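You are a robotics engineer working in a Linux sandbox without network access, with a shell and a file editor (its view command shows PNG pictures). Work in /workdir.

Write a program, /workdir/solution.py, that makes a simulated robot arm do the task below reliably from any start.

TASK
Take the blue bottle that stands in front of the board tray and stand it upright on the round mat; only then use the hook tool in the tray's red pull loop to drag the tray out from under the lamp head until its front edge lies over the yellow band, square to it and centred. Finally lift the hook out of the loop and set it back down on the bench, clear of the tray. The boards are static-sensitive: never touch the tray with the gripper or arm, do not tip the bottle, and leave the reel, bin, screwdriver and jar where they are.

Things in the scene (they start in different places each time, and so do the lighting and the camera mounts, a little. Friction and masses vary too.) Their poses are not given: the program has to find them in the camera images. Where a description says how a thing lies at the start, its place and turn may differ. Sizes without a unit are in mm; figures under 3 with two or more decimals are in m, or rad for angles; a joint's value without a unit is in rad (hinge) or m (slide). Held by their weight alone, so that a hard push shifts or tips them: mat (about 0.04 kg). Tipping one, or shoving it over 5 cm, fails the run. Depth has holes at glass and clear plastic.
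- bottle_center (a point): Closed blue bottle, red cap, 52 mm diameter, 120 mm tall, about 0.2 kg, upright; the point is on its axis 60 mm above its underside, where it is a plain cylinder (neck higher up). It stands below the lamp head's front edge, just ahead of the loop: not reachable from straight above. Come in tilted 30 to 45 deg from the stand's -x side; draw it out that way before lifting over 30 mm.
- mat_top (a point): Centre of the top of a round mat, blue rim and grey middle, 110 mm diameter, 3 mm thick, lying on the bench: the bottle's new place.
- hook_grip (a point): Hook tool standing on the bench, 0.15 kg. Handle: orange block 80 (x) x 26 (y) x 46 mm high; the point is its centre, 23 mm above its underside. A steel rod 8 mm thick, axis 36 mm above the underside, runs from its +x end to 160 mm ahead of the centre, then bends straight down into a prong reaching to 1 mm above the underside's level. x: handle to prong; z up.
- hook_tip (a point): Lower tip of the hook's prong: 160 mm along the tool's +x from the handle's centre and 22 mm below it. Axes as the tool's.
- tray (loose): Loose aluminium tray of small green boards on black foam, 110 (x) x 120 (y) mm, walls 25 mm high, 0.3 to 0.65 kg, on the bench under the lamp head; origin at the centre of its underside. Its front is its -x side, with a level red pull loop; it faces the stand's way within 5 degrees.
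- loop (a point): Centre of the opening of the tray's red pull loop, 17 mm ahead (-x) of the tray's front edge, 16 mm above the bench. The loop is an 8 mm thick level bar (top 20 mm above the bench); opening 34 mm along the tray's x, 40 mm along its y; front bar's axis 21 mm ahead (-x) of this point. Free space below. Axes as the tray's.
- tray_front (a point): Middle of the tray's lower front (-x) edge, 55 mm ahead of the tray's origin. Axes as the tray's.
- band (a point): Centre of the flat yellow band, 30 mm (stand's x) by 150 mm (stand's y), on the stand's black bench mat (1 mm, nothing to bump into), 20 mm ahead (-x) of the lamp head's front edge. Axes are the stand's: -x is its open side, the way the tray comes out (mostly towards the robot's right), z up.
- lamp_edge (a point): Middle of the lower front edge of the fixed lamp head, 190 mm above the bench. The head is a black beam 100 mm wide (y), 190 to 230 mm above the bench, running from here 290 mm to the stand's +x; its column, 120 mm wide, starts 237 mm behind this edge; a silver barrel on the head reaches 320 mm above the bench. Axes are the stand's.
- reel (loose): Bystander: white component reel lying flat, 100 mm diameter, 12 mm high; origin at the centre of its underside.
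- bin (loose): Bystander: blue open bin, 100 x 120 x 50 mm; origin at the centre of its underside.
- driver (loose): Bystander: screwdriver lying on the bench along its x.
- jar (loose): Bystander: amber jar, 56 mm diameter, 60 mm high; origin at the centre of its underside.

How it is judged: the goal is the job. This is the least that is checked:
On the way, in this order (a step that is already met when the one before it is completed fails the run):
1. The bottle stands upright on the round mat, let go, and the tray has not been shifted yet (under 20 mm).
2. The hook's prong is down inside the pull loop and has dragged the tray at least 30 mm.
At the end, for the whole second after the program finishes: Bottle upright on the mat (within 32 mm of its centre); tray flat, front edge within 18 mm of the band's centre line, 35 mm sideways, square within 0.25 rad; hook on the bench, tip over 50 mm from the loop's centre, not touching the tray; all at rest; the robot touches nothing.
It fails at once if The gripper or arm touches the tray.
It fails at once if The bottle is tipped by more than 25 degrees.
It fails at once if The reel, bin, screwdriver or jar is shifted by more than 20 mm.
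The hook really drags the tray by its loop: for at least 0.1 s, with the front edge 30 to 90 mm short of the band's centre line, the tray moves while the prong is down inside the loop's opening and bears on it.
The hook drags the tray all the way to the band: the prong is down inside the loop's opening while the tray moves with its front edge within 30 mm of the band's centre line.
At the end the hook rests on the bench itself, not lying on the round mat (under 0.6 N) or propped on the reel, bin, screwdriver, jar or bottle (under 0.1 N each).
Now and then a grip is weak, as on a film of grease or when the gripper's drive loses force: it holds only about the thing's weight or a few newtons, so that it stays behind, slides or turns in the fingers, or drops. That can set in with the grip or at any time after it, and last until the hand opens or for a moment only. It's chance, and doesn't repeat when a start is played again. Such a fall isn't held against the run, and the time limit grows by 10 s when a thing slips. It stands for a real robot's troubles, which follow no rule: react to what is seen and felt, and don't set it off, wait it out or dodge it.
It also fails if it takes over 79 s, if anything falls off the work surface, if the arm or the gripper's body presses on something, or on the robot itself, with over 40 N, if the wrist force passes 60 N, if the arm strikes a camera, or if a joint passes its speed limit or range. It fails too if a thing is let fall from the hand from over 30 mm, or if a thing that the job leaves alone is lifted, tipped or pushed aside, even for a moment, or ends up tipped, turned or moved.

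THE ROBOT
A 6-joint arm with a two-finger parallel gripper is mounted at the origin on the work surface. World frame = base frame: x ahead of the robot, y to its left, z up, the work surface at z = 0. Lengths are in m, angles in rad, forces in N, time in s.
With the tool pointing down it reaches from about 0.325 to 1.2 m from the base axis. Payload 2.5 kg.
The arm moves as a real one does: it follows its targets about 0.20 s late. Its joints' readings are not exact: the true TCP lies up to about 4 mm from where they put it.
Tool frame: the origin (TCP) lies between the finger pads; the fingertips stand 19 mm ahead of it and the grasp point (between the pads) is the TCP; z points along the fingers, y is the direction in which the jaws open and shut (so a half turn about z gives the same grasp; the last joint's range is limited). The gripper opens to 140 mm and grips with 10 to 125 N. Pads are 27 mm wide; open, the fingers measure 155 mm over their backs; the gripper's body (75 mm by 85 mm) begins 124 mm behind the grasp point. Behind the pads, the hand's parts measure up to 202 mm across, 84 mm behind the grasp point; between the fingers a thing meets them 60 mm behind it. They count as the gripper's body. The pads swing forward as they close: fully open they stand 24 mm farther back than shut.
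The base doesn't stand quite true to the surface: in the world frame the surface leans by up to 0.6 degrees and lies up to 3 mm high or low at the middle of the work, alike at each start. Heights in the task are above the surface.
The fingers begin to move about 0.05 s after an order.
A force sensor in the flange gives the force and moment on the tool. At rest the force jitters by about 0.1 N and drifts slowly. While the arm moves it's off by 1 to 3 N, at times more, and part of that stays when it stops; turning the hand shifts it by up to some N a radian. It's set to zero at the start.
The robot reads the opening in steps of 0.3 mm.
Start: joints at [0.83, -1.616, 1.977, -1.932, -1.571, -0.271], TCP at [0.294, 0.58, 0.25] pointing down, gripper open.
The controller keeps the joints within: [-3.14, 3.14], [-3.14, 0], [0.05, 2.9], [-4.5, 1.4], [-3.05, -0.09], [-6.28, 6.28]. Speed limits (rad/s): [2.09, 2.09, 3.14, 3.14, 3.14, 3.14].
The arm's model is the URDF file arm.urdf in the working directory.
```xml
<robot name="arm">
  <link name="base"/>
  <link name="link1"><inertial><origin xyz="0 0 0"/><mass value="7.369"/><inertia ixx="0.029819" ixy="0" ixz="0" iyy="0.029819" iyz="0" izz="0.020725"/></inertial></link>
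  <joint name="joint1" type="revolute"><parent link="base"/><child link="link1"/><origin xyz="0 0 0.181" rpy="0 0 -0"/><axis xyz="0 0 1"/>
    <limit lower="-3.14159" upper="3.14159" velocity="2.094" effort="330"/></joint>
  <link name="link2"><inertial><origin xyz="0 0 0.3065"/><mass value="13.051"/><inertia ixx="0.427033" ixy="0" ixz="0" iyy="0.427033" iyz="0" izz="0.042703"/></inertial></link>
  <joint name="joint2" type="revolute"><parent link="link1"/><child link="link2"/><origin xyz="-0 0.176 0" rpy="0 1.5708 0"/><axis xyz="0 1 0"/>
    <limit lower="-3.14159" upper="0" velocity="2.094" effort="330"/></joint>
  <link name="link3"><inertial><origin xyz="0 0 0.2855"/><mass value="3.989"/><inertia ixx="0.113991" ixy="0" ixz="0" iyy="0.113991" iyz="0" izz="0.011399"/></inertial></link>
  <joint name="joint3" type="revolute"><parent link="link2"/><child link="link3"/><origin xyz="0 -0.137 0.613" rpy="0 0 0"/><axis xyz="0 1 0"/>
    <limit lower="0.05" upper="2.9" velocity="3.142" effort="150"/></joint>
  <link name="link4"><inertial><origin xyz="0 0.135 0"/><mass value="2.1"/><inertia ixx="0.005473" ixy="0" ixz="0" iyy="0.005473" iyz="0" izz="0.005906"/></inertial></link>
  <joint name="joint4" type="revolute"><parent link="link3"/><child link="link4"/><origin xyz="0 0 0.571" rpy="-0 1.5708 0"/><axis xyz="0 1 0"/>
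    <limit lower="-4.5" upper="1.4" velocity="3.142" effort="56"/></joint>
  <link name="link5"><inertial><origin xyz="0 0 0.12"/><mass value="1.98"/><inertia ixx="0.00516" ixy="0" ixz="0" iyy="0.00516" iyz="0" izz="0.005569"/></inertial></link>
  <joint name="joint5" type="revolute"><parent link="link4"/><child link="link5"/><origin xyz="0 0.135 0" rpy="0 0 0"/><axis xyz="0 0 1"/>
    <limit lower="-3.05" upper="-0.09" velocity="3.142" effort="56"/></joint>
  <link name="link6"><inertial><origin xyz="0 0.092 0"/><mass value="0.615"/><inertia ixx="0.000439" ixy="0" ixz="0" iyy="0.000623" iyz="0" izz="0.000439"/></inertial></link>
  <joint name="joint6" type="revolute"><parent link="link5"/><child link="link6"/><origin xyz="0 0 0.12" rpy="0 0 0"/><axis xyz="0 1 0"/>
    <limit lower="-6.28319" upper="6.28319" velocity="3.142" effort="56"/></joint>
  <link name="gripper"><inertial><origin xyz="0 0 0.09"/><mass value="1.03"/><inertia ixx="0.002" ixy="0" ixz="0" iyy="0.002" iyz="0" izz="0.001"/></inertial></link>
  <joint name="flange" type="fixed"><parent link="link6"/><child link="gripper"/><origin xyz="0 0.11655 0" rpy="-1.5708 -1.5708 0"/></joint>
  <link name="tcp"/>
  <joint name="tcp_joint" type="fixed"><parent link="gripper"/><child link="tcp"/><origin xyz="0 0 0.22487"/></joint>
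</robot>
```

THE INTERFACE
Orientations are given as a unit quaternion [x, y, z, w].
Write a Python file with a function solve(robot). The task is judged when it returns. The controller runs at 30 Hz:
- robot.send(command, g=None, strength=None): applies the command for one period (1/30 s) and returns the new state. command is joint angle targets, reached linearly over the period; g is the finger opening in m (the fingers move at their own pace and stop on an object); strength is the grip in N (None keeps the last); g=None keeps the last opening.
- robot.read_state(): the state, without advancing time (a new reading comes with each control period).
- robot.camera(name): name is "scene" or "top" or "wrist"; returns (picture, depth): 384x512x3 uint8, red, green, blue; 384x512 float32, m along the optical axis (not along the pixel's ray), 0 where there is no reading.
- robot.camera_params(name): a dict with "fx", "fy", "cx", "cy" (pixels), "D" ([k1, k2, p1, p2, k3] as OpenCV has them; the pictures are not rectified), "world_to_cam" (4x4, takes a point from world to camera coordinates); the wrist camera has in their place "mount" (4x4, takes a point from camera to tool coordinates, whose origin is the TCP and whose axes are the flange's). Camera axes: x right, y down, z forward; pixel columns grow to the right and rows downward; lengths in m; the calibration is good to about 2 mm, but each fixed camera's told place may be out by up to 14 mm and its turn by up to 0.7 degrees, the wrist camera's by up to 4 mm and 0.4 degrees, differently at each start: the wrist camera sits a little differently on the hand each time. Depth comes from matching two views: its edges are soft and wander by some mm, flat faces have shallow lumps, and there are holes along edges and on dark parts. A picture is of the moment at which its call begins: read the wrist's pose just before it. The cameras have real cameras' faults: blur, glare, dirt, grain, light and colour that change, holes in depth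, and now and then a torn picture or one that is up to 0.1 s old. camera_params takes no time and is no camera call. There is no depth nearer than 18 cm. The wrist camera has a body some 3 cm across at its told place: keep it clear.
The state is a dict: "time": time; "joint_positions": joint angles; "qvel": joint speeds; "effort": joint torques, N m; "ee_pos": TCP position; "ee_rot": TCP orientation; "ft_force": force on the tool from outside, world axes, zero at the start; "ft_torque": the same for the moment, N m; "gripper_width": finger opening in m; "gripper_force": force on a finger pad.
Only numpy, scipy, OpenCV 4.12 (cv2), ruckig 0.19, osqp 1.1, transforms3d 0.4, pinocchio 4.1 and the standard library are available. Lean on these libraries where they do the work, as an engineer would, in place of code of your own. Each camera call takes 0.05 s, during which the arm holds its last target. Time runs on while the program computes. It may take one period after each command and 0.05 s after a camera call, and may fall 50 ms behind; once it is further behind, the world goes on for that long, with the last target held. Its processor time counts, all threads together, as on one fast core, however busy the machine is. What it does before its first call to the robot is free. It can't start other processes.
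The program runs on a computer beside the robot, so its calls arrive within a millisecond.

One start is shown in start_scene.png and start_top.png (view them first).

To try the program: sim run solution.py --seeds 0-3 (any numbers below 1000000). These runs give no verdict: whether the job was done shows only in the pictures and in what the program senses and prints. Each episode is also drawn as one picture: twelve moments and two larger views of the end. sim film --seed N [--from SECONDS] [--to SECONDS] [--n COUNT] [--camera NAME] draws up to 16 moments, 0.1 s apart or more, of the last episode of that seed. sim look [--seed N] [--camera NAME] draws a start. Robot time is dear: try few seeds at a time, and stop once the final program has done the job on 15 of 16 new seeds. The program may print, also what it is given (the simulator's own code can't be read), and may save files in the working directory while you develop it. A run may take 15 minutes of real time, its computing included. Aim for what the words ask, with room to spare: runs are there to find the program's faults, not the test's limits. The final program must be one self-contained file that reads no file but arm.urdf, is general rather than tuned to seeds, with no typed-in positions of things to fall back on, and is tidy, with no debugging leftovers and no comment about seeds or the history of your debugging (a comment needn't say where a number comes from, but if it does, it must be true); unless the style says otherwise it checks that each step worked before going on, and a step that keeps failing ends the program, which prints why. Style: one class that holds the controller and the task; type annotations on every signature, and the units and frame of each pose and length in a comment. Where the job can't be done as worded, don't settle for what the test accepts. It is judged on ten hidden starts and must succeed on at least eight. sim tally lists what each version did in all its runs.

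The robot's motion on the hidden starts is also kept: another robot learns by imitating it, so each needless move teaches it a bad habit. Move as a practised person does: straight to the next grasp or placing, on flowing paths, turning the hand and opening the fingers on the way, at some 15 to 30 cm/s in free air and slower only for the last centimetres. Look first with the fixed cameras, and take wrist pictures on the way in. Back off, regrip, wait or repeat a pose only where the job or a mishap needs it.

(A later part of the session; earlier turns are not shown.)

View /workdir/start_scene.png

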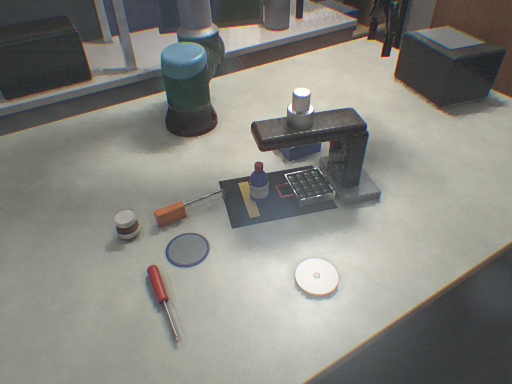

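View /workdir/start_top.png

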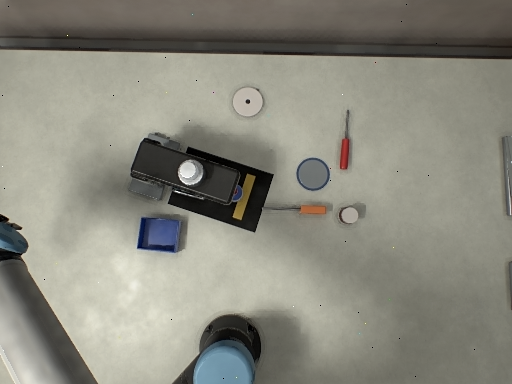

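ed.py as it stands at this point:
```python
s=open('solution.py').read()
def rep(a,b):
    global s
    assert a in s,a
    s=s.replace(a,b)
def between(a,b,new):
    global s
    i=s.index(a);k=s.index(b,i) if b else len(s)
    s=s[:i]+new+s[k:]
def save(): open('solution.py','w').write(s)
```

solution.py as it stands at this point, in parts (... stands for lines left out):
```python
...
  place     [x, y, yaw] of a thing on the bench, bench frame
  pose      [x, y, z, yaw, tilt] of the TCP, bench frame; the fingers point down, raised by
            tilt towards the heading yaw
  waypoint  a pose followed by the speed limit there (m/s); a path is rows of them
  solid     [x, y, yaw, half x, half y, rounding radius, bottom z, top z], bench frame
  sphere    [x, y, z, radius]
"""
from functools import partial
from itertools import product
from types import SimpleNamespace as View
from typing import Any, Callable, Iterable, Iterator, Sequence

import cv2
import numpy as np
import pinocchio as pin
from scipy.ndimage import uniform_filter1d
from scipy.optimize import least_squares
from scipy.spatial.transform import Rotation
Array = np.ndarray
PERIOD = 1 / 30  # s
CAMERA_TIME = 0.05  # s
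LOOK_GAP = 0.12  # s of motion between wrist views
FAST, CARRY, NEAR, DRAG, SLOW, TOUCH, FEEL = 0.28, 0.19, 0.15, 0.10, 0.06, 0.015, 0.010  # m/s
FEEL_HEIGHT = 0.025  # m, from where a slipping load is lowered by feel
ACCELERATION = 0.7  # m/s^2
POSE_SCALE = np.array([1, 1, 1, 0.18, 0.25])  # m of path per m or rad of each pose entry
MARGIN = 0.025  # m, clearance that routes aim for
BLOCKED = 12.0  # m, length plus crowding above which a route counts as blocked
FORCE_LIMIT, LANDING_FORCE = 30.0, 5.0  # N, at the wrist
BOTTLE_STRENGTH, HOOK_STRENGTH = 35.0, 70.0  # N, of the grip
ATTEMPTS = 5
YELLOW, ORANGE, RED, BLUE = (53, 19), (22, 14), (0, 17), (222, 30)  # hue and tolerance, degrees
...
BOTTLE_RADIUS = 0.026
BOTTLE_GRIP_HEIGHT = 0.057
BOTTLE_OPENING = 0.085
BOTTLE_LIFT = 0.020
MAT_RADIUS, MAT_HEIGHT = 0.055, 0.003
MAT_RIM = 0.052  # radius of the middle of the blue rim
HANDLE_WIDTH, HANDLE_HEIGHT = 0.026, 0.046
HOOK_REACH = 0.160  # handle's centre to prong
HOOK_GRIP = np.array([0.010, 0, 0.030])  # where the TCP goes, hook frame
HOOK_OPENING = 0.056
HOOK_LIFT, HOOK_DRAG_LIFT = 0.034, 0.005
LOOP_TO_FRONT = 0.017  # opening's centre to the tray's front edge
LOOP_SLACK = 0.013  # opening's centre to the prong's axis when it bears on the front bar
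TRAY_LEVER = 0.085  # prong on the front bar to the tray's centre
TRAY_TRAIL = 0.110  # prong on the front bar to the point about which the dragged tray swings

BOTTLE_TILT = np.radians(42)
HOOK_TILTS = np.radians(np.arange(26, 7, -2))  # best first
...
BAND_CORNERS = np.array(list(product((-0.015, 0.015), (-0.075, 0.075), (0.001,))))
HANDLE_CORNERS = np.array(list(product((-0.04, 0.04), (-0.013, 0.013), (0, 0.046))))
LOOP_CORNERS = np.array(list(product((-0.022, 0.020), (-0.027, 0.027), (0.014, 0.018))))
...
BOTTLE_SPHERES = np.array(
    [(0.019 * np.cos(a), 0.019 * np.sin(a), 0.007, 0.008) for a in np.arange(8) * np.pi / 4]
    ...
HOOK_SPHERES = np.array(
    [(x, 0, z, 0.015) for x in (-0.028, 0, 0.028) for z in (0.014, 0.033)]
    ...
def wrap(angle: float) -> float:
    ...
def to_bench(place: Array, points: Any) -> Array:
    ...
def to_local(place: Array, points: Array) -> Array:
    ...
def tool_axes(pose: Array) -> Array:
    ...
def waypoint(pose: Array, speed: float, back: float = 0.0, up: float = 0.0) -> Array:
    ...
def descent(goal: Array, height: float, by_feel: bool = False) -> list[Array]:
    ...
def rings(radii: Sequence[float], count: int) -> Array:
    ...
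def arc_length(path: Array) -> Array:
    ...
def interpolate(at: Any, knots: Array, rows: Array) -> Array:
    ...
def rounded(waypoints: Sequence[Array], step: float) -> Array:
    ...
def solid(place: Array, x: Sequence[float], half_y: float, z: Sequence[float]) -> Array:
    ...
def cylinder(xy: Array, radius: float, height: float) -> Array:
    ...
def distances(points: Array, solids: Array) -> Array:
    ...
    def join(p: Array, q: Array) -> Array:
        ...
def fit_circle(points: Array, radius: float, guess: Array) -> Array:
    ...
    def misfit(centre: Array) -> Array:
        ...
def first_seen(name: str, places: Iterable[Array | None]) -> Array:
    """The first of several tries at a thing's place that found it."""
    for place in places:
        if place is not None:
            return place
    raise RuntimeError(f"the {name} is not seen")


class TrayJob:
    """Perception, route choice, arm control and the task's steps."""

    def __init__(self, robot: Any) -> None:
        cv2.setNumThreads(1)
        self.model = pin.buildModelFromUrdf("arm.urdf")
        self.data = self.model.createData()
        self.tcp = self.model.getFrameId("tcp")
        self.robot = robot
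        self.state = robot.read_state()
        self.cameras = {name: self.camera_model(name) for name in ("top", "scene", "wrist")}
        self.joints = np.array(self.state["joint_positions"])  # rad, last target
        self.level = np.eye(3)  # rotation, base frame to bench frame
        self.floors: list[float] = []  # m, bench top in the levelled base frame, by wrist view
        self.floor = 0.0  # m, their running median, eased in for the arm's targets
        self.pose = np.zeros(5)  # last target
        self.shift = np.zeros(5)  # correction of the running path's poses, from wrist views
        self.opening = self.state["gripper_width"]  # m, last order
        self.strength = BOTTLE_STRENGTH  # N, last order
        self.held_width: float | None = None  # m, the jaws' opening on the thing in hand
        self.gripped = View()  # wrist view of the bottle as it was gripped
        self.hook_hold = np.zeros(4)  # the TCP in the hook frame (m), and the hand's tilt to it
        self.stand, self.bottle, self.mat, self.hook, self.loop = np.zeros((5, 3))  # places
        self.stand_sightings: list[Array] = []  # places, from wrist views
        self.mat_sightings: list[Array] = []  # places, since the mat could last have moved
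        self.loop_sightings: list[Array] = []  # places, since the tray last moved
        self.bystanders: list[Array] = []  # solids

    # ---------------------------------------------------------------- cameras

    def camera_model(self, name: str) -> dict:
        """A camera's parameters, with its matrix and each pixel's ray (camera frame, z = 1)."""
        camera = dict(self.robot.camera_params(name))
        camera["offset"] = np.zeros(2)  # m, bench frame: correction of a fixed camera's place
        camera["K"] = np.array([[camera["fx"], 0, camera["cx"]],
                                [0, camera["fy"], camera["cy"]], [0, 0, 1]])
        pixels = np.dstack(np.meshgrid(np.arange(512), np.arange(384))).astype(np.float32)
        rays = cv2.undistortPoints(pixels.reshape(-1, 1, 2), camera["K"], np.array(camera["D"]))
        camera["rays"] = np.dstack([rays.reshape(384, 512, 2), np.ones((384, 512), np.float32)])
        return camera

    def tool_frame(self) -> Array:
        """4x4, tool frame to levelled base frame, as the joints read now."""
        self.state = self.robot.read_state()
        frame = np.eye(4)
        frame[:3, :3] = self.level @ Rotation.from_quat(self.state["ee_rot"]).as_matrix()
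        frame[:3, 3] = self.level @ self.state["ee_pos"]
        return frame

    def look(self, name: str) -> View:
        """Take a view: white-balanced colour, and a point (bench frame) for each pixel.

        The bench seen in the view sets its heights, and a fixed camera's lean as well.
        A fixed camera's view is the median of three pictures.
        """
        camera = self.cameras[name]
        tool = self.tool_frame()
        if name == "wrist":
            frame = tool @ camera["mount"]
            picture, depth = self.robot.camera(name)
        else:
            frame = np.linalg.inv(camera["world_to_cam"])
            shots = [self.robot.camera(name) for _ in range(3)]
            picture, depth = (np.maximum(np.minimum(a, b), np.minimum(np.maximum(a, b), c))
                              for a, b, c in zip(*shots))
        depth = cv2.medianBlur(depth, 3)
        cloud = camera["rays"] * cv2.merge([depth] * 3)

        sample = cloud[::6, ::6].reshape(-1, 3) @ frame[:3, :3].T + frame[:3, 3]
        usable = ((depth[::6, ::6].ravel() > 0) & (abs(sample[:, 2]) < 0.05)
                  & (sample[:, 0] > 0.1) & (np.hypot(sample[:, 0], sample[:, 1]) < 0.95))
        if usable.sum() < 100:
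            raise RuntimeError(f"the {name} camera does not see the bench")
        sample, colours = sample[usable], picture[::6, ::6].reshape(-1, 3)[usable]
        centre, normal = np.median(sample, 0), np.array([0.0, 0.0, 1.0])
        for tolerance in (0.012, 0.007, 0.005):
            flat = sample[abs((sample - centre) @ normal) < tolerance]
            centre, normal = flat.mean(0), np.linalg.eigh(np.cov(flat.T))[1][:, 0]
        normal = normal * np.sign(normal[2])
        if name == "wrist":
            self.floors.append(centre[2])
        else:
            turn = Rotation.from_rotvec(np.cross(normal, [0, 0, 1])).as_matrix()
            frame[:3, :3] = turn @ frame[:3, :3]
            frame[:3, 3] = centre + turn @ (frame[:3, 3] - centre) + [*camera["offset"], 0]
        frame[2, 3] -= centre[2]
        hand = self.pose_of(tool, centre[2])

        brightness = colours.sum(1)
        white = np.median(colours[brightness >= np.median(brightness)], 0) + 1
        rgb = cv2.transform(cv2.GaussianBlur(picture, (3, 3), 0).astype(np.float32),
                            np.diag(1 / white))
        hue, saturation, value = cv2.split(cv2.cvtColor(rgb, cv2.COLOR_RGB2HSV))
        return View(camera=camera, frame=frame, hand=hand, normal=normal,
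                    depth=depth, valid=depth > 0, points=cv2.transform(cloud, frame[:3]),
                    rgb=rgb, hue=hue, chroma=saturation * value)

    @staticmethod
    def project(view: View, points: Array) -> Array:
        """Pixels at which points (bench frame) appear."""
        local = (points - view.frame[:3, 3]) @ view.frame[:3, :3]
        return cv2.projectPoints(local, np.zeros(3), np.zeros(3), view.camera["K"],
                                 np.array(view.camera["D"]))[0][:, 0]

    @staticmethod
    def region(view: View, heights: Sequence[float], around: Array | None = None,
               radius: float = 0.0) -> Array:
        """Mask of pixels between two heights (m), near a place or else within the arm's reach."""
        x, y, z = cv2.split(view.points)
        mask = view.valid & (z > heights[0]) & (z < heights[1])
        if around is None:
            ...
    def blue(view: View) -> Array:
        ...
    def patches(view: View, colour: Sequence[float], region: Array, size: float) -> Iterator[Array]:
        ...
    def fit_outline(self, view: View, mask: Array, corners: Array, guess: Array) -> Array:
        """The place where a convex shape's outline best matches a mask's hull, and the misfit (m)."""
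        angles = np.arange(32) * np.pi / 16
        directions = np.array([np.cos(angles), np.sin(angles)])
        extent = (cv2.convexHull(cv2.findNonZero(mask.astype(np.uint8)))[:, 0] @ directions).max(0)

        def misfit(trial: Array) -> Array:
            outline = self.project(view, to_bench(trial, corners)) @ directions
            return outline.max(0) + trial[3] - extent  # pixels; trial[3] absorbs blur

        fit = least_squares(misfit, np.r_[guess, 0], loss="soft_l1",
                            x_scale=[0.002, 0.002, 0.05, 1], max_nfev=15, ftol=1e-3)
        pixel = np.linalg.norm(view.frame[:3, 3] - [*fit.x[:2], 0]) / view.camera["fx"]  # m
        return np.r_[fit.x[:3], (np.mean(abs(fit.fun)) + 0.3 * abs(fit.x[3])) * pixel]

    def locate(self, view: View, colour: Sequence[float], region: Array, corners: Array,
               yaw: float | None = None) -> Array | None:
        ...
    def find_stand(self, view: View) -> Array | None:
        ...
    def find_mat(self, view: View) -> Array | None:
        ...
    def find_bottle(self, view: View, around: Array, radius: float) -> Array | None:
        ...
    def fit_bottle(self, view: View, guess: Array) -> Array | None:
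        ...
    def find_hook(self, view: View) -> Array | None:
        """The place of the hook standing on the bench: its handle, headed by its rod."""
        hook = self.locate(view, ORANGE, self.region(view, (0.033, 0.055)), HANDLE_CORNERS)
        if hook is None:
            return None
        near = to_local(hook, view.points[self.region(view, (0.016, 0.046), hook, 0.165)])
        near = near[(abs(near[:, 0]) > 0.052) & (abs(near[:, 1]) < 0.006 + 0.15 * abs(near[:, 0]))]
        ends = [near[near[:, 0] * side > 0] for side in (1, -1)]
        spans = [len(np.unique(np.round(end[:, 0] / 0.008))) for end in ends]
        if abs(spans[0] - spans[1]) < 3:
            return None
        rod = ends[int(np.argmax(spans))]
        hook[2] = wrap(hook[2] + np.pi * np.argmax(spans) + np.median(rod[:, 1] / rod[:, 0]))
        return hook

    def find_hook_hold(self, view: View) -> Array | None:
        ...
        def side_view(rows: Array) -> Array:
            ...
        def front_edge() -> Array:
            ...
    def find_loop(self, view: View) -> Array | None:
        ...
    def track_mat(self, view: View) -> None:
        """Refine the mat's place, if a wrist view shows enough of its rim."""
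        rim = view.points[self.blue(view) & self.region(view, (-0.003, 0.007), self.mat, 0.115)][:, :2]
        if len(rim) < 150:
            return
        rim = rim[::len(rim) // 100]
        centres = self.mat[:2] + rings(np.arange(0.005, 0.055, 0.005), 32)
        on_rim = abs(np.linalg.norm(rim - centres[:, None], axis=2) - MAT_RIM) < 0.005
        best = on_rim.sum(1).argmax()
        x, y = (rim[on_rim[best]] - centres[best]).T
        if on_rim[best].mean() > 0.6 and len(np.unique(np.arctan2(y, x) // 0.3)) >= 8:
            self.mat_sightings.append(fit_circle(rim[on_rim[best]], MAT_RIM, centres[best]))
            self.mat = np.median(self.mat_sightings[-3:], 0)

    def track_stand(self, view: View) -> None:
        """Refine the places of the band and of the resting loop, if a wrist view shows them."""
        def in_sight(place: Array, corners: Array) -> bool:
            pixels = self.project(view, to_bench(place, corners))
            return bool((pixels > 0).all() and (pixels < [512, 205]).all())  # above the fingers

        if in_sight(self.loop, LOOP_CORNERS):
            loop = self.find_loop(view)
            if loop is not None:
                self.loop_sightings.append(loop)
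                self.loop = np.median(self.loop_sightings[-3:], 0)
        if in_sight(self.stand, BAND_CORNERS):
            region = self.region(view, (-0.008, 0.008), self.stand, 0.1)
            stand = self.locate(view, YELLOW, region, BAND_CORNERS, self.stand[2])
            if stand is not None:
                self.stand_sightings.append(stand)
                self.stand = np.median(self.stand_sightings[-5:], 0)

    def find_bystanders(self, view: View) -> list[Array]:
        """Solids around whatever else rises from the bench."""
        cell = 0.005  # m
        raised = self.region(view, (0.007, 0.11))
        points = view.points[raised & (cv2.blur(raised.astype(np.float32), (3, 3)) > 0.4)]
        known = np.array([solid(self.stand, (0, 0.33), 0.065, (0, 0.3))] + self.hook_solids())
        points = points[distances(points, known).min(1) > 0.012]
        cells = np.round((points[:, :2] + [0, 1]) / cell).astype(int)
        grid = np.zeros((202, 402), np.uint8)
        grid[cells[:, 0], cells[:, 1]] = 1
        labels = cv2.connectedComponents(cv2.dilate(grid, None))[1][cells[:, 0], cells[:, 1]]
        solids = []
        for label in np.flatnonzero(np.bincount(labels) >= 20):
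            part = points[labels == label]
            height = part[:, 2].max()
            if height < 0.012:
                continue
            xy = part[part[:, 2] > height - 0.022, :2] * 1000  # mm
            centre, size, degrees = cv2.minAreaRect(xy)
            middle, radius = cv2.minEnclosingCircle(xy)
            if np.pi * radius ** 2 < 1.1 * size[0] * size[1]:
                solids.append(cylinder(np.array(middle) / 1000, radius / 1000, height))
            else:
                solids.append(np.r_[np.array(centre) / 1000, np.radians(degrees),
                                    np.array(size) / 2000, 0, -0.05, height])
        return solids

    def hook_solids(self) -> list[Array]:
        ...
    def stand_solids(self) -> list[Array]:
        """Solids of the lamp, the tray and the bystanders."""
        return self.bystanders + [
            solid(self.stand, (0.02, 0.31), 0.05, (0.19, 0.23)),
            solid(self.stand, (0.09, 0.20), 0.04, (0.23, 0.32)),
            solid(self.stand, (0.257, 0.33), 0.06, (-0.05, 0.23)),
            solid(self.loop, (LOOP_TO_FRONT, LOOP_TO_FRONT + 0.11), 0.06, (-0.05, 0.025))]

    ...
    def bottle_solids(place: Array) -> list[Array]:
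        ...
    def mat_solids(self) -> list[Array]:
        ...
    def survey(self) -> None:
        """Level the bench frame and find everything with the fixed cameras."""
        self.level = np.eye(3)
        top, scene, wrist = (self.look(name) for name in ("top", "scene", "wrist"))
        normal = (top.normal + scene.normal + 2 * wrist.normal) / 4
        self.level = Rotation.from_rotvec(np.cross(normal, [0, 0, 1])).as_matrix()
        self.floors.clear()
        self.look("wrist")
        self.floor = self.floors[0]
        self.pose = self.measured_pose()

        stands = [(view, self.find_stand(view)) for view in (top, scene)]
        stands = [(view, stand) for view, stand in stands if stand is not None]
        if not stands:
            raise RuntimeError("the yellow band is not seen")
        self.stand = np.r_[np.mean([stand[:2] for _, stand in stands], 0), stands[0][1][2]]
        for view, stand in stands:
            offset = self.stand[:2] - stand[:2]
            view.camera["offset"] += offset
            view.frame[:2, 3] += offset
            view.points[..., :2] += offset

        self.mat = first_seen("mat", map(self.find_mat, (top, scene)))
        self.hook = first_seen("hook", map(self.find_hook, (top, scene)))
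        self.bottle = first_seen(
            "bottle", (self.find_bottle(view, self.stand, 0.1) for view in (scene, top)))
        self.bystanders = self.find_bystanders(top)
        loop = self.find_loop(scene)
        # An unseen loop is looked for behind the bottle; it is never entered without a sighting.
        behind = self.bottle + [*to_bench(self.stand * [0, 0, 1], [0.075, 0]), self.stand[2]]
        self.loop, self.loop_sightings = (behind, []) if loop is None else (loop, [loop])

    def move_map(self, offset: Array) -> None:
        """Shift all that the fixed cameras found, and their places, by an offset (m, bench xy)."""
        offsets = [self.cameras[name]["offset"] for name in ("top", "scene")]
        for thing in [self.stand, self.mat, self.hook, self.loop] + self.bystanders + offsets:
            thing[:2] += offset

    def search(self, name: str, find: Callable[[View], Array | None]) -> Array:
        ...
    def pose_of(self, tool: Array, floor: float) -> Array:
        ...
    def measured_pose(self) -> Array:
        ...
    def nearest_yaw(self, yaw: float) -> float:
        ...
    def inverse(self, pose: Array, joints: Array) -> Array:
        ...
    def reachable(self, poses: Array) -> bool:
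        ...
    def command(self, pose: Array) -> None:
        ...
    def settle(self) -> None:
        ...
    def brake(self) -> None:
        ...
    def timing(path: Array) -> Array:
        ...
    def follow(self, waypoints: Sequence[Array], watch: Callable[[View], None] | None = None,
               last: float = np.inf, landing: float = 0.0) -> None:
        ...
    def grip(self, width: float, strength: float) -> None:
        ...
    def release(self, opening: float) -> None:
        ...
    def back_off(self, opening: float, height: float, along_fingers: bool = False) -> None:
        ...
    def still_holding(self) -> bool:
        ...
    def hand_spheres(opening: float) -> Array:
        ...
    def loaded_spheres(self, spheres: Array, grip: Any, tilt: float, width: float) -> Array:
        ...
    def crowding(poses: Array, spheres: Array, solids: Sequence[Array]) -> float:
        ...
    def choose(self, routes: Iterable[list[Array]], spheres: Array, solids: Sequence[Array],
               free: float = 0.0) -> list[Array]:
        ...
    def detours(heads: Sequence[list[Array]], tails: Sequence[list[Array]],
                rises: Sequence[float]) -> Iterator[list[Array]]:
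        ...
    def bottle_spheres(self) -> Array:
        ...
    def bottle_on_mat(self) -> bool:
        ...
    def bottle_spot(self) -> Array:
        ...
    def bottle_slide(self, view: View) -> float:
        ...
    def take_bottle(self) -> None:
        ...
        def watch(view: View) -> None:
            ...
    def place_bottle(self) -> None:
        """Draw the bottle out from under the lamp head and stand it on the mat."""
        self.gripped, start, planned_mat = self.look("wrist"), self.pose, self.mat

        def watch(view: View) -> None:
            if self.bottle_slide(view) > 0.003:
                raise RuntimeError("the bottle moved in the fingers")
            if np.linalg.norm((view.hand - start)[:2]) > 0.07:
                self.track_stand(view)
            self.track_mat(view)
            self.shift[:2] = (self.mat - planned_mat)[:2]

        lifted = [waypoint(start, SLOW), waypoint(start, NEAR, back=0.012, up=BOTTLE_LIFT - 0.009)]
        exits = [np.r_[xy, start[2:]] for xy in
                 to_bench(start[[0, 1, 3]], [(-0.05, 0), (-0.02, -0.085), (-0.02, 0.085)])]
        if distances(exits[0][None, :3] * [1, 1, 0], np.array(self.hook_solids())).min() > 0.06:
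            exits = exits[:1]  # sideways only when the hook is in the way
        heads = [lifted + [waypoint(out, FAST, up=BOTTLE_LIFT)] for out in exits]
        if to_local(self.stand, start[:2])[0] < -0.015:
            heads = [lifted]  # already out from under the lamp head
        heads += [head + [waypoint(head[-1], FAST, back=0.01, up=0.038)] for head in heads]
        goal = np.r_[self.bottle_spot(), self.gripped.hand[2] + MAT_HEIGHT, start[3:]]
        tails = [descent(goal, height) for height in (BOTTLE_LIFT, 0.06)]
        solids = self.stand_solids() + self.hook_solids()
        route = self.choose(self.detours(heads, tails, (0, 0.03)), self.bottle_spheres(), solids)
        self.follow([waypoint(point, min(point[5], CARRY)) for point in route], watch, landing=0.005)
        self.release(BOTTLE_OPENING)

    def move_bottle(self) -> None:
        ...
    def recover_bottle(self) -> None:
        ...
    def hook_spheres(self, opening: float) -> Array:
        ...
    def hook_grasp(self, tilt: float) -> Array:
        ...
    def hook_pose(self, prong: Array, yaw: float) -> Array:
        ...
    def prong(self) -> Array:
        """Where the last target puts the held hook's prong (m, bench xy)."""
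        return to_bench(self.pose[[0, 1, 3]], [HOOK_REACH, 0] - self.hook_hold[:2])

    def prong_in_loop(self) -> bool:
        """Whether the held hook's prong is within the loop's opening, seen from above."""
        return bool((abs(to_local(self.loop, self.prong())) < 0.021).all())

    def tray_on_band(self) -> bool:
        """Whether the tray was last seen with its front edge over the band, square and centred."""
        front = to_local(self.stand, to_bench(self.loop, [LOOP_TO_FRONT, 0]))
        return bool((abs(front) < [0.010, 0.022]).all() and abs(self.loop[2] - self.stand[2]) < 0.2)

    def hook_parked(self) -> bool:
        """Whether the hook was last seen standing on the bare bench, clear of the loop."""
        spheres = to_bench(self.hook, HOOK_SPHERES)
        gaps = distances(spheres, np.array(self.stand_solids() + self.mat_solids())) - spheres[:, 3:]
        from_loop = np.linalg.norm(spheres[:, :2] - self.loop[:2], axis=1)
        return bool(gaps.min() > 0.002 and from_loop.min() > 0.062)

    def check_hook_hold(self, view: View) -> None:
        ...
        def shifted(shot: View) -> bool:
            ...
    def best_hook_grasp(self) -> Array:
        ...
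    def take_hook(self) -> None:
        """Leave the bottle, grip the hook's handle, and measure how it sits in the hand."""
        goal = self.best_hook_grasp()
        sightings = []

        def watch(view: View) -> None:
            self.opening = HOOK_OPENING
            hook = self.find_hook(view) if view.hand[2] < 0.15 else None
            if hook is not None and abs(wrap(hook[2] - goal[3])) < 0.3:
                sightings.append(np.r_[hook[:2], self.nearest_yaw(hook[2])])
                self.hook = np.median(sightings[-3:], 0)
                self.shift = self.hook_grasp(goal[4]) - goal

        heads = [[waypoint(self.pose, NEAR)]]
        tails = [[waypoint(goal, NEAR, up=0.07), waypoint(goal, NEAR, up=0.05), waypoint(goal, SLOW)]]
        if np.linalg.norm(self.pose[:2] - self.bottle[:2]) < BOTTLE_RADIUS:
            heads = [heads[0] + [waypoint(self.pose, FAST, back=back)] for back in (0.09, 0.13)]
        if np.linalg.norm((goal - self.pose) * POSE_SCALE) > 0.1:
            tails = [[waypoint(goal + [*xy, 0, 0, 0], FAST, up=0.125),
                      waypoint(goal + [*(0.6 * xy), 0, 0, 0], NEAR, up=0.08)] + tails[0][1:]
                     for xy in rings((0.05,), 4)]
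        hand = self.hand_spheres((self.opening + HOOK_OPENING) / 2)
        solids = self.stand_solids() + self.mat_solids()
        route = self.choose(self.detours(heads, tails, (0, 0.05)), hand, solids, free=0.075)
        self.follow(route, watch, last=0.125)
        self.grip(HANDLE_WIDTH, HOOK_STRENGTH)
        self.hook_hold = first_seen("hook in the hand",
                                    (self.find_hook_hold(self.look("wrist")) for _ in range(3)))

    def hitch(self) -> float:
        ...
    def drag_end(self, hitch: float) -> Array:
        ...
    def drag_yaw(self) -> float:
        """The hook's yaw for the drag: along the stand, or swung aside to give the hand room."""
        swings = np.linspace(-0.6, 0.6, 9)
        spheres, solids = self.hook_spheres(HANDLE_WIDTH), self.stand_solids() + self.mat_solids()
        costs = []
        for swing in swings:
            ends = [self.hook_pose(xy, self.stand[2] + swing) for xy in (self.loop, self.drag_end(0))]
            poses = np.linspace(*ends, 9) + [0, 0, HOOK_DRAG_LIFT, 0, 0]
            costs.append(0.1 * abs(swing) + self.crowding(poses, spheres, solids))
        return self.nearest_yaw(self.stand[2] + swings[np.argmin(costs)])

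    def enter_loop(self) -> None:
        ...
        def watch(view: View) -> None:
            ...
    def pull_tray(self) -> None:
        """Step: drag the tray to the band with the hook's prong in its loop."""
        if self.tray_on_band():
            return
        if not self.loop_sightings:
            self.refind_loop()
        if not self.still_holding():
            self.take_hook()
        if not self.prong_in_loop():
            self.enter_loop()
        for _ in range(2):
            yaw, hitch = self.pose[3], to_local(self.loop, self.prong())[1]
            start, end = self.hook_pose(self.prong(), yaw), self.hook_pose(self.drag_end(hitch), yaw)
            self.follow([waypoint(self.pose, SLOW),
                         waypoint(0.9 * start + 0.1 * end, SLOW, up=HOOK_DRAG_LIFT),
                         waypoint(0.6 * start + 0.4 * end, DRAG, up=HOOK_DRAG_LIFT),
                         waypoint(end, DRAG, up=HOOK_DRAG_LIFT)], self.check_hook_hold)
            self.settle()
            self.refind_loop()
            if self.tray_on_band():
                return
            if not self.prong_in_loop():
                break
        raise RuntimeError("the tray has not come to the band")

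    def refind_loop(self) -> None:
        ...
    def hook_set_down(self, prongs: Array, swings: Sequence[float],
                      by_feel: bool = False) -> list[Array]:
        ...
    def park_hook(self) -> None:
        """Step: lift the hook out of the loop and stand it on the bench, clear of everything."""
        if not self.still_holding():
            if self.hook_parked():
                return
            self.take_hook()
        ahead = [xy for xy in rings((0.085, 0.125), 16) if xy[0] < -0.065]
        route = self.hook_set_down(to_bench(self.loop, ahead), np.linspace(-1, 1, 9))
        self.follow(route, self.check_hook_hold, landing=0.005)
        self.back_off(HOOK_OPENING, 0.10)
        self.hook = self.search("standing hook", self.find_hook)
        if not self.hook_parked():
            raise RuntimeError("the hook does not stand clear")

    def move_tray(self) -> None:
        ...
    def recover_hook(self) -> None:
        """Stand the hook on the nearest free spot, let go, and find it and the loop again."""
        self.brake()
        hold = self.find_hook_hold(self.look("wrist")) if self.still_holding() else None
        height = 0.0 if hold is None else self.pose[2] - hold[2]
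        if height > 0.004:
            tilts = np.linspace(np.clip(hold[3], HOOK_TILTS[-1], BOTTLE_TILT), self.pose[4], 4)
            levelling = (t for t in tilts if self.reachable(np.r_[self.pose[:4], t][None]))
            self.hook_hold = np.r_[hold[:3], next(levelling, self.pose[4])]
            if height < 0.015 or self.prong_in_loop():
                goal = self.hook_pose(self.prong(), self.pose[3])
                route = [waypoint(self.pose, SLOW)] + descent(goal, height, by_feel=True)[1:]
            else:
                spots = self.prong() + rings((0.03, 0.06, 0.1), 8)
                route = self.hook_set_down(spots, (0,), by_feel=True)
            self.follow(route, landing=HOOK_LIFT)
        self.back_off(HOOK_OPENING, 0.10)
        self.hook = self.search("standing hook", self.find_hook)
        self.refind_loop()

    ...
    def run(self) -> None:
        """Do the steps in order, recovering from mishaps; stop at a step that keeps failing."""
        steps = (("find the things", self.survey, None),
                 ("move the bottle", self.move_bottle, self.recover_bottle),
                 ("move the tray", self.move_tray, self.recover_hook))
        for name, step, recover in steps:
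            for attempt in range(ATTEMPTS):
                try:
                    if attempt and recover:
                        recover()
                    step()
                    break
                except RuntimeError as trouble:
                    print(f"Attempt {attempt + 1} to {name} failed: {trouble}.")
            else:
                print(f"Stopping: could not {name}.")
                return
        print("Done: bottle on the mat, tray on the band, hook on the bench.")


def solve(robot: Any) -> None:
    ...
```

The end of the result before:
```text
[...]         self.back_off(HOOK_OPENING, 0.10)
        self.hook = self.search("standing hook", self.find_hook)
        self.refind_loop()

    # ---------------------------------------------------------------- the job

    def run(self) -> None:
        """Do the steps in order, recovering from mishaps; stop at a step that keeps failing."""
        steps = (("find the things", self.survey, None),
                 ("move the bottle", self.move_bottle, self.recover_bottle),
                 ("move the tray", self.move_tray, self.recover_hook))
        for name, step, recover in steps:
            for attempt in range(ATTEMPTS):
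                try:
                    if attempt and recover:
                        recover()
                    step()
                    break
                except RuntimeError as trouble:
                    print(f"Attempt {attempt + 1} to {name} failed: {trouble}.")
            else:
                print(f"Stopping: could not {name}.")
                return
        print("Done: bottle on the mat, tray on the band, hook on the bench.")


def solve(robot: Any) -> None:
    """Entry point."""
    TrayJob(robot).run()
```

```bash
cd /workdir; python3 - <<'E'
from ed import *
between("        # An unseen loop","    def move_map",'''        if loop is not None:  # else the wrist camera finds it once the bottle is out of the way
            self.loop, self.loop_sightings = loop, [loop]

''')
between('''        """Solids of the lamp, the tray''','''    @staticmethod
    def bottle_solids''','''        """Solids of the lamp, the bystanders and, once its loop has been seen, the tray."""
        lamp = [solid(self.stand, (0.02, 0.31), 0.05, (0.19, 0.23)),
                solid(self.stand, (0.09, 0.20), 0.04, (0.23, 0.32)),
                solid(self.stand, (0.257, 0.33), 0.06, (-0.05, 0.23))]
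        tray = [solid(self.loop, (LOOP_TO_FRONT, LOOP_TO_FRONT + 0.11), 0.06, (-0.05, 0.025))]
        return self.bystanders + lamp + (tray if self.loop_sightings else [])

''')
rep("        if in_sight(self.loop,","        if not self.loop_sightings or in_sight(self.loop,")
rep('''        if self.tray_on_band():
            return
        if not self.loop_sightings:
            self.refind_loop()
''','''        if not self.loop_sightings:
            self.refind_loop()
        if self.tray_on_band():
            return
''')
rep("self.prong())) < 0.021).all()","self.prong())) < [0.017, 0.019]).all()")
rep("spans[1]) < 3","spans[1]) < 2")
rep("known).min(1) > 0.012","known).min(1) > 0.016")
rep('''        self.back_off(HOOK_OPENING, 0.10)
        self.hook = self.search("standing hook", self.find_hook)
        self.refind''','''        # Each repeat looks from higher up, where more of the bench is in view.
        self.back_off(HOOK_OPENING, np.clip(self.pose[2] + 0.05, HOOK_VIEW_HEIGHT, 0.25))
        self.hook = self.search("standing hook", self.find_hook)
        self.refind''')
rep("self.back_off(HOOK_OPENING, 0.10)","self.back_off(HOOK_OPENING, HOOK_VIEW_HEIGHT)")
rep("LOOP_TO_FRONT = 0.017","HOOK_VIEW_HEIGHT = 0.10  # of the TCP, to look over the hook after letting go\nLOOP_TO_FRONT = 0.017")
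rep("The place where a convex shape's outline best matches a mask's hull, and the misfit (m).","The place where a convex shape best matches a mask's hull, followed by the misfit (m)."[:0] or "The place where a convex shape best matches a mask's hull, then the misfit (m).")
rep('''        rim = view.points[self.blue(view) & self.region(view, (-0.003, 0.007), self.mat, 0.115)][:, :2]
''','''        low = self.region(view, (-0.003, 0.007), self.mat, 0.115)
        rim = view.points[low & self.blue(view)][:, :2]
''')
rep('''        self.follow([waypoint(point, min(point[5], CARRY)) for point in route], watch, landing=0.005)
''','''        route = [waypoint(point, min(point[5], CARRY)) for point in route]
        self.follow(route, watch, landing=0.005)
''')
rep('''        gaps = distances(spheres, np.array(self.stand_solids() + self.mat_solids())) - spheres[:, 3:]
''','''        solids = np.array(self.stand_solids() + self.mat_solids())
        gaps = distances(spheres, solids) - spheres[:, 3:]
''')
rep('''waypoint(goal, NEAR, up=0.05), waypoint(goal, SLOW)]]''','''waypoint(goal, NEAR, up=0.05),
                  waypoint(goal, SLOW)]]''')
rep('''        costs = []
        for swing in swings:
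            ends = [self.hook_pose(xy, self.stand[2] + swing) for xy in (self.loop, self.drag_end(0))]''','''        prongs, costs = (self.loop, self.drag_end(0)), []
        for swing in swings:
            ends = [self.hook_pose(prong, self.stand[2] + swing) for prong in prongs]''')
rep('''            start, end = self.hook_pose(self.prong(), yaw), self.hook_pose(self.drag_end(hitch), yaw)
''','''            start = self.hook_pose(self.prong(), yaw)
            end = self.hook_pose(self.drag_end(hitch), yaw)
''')
between('''    def tray_on_band(''','''    def hook_parked''','''    def tray_error(self) -> Array:
        """The tray's front edge as last seen: x, y (m) and yaw in the stand frame."""
        front = to_local(self.stand, to_bench(self.loop, [LOOP_TO_FRONT, 0]))
        return np.r_[front, self.loop[2] - self.stand[2]]

    def tray_on_band(self) -> bool:
        """Whether the tray was last seen with its front edge over the band, square and centred."""
        return bool((abs(self.tray_error()) < [0.010, 0.022, 0.2]).all())

''')
rep('''        print("Done: bottle on the mat, tray on the band, hook on the bench.")''','''        along, sideways, skew = self.tray_error()
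        off_centre = np.linalg.norm((self.bottle - self.mat)[:2])
        clear = np.linalg.norm(to_bench(self.hook, [HOOK_REACH, 0]) - self.loop[:2])
        print(f"Done: bottle {off_centre:.3f} m from the mat's centre; tray {along:.3f} m short, "
              f"{sideways:.3f} m aside, {skew:.2f} rad askew; prong {clear:.3f} m from the loop.")''')
rep("import partial\n","import partial\n")
save()
E
awk 'length>100{print FNR}' solution.py; sim run solution.py --seeds 100-103
```

```text
seed 100: ran (21.45 s, 0.22 s of it while the program computed)
  peaks (forces smoothed over 0.04 s; joint_speed as a share of its limit): {'wrist_N': 5.33, 'joint_speed': 0.64}
  printed:
    Done: bottle 0.001 m from the mat's centre; tray 0.004 m short, -0.002 m aside, 0.01 rad askew; prong 0.084 m from the loop.
seed 101: ran (25.07 s, 0.23 s of it while the program computed)
  peaks (forces smoothed over 0.04 s; joint_speed as a share of its limit): {'wrist_N': 9.15, 'joint_speed': 0.61}
  printed:
    Attempt 1 to move the bottle failed: the grip lost its force.
    Done: bottle 0.002 m from the mat's centre; tray 0.004 m short, 0.001 m aside, -0.02 rad askew; prong 0.083 m from the loop.
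seed 102: ran (26.26 s, 0.12 s of it while the program computed)
  peaks (forces smoothed over 0.04 s; joint_speed as a share of its limit): {'wrist_N': 8.59, 'joint_speed': 0.66}
  printed:
    Attempt 1 to move the tray failed: the grip lost its force.
    Done: bottle 0.001 m from the mat's centre; tray 0.004 m short, 0.001 m aside, 0.02 rad askew; prong 0.083 m from the loop.
seed 103: ran (20.39 s, 0.19 s of it while the program computed)
  peaks (forces smoothed over 0.04 s; joint_speed as a share of its limit): {'wrist_N': 7.24, 'joint_speed': 0.61}
  printed:
    Done: bottle 0.001 m from the mat's centre; tray 0.004 m short, -0.001 m aside, 0.03 rad askew; prong 0.083 m from the loop.
seed 100 drawn, picture: /workdir/pics/film_27_100.png
seed 101 drawn, picture: /workdir/pics/film_27_101.png
seed 102 drawn, picture: /workdir/pics/film_27_102.png
seed 103 drawn, picture: /workdir/pics/film_27_103.png
4 run
```

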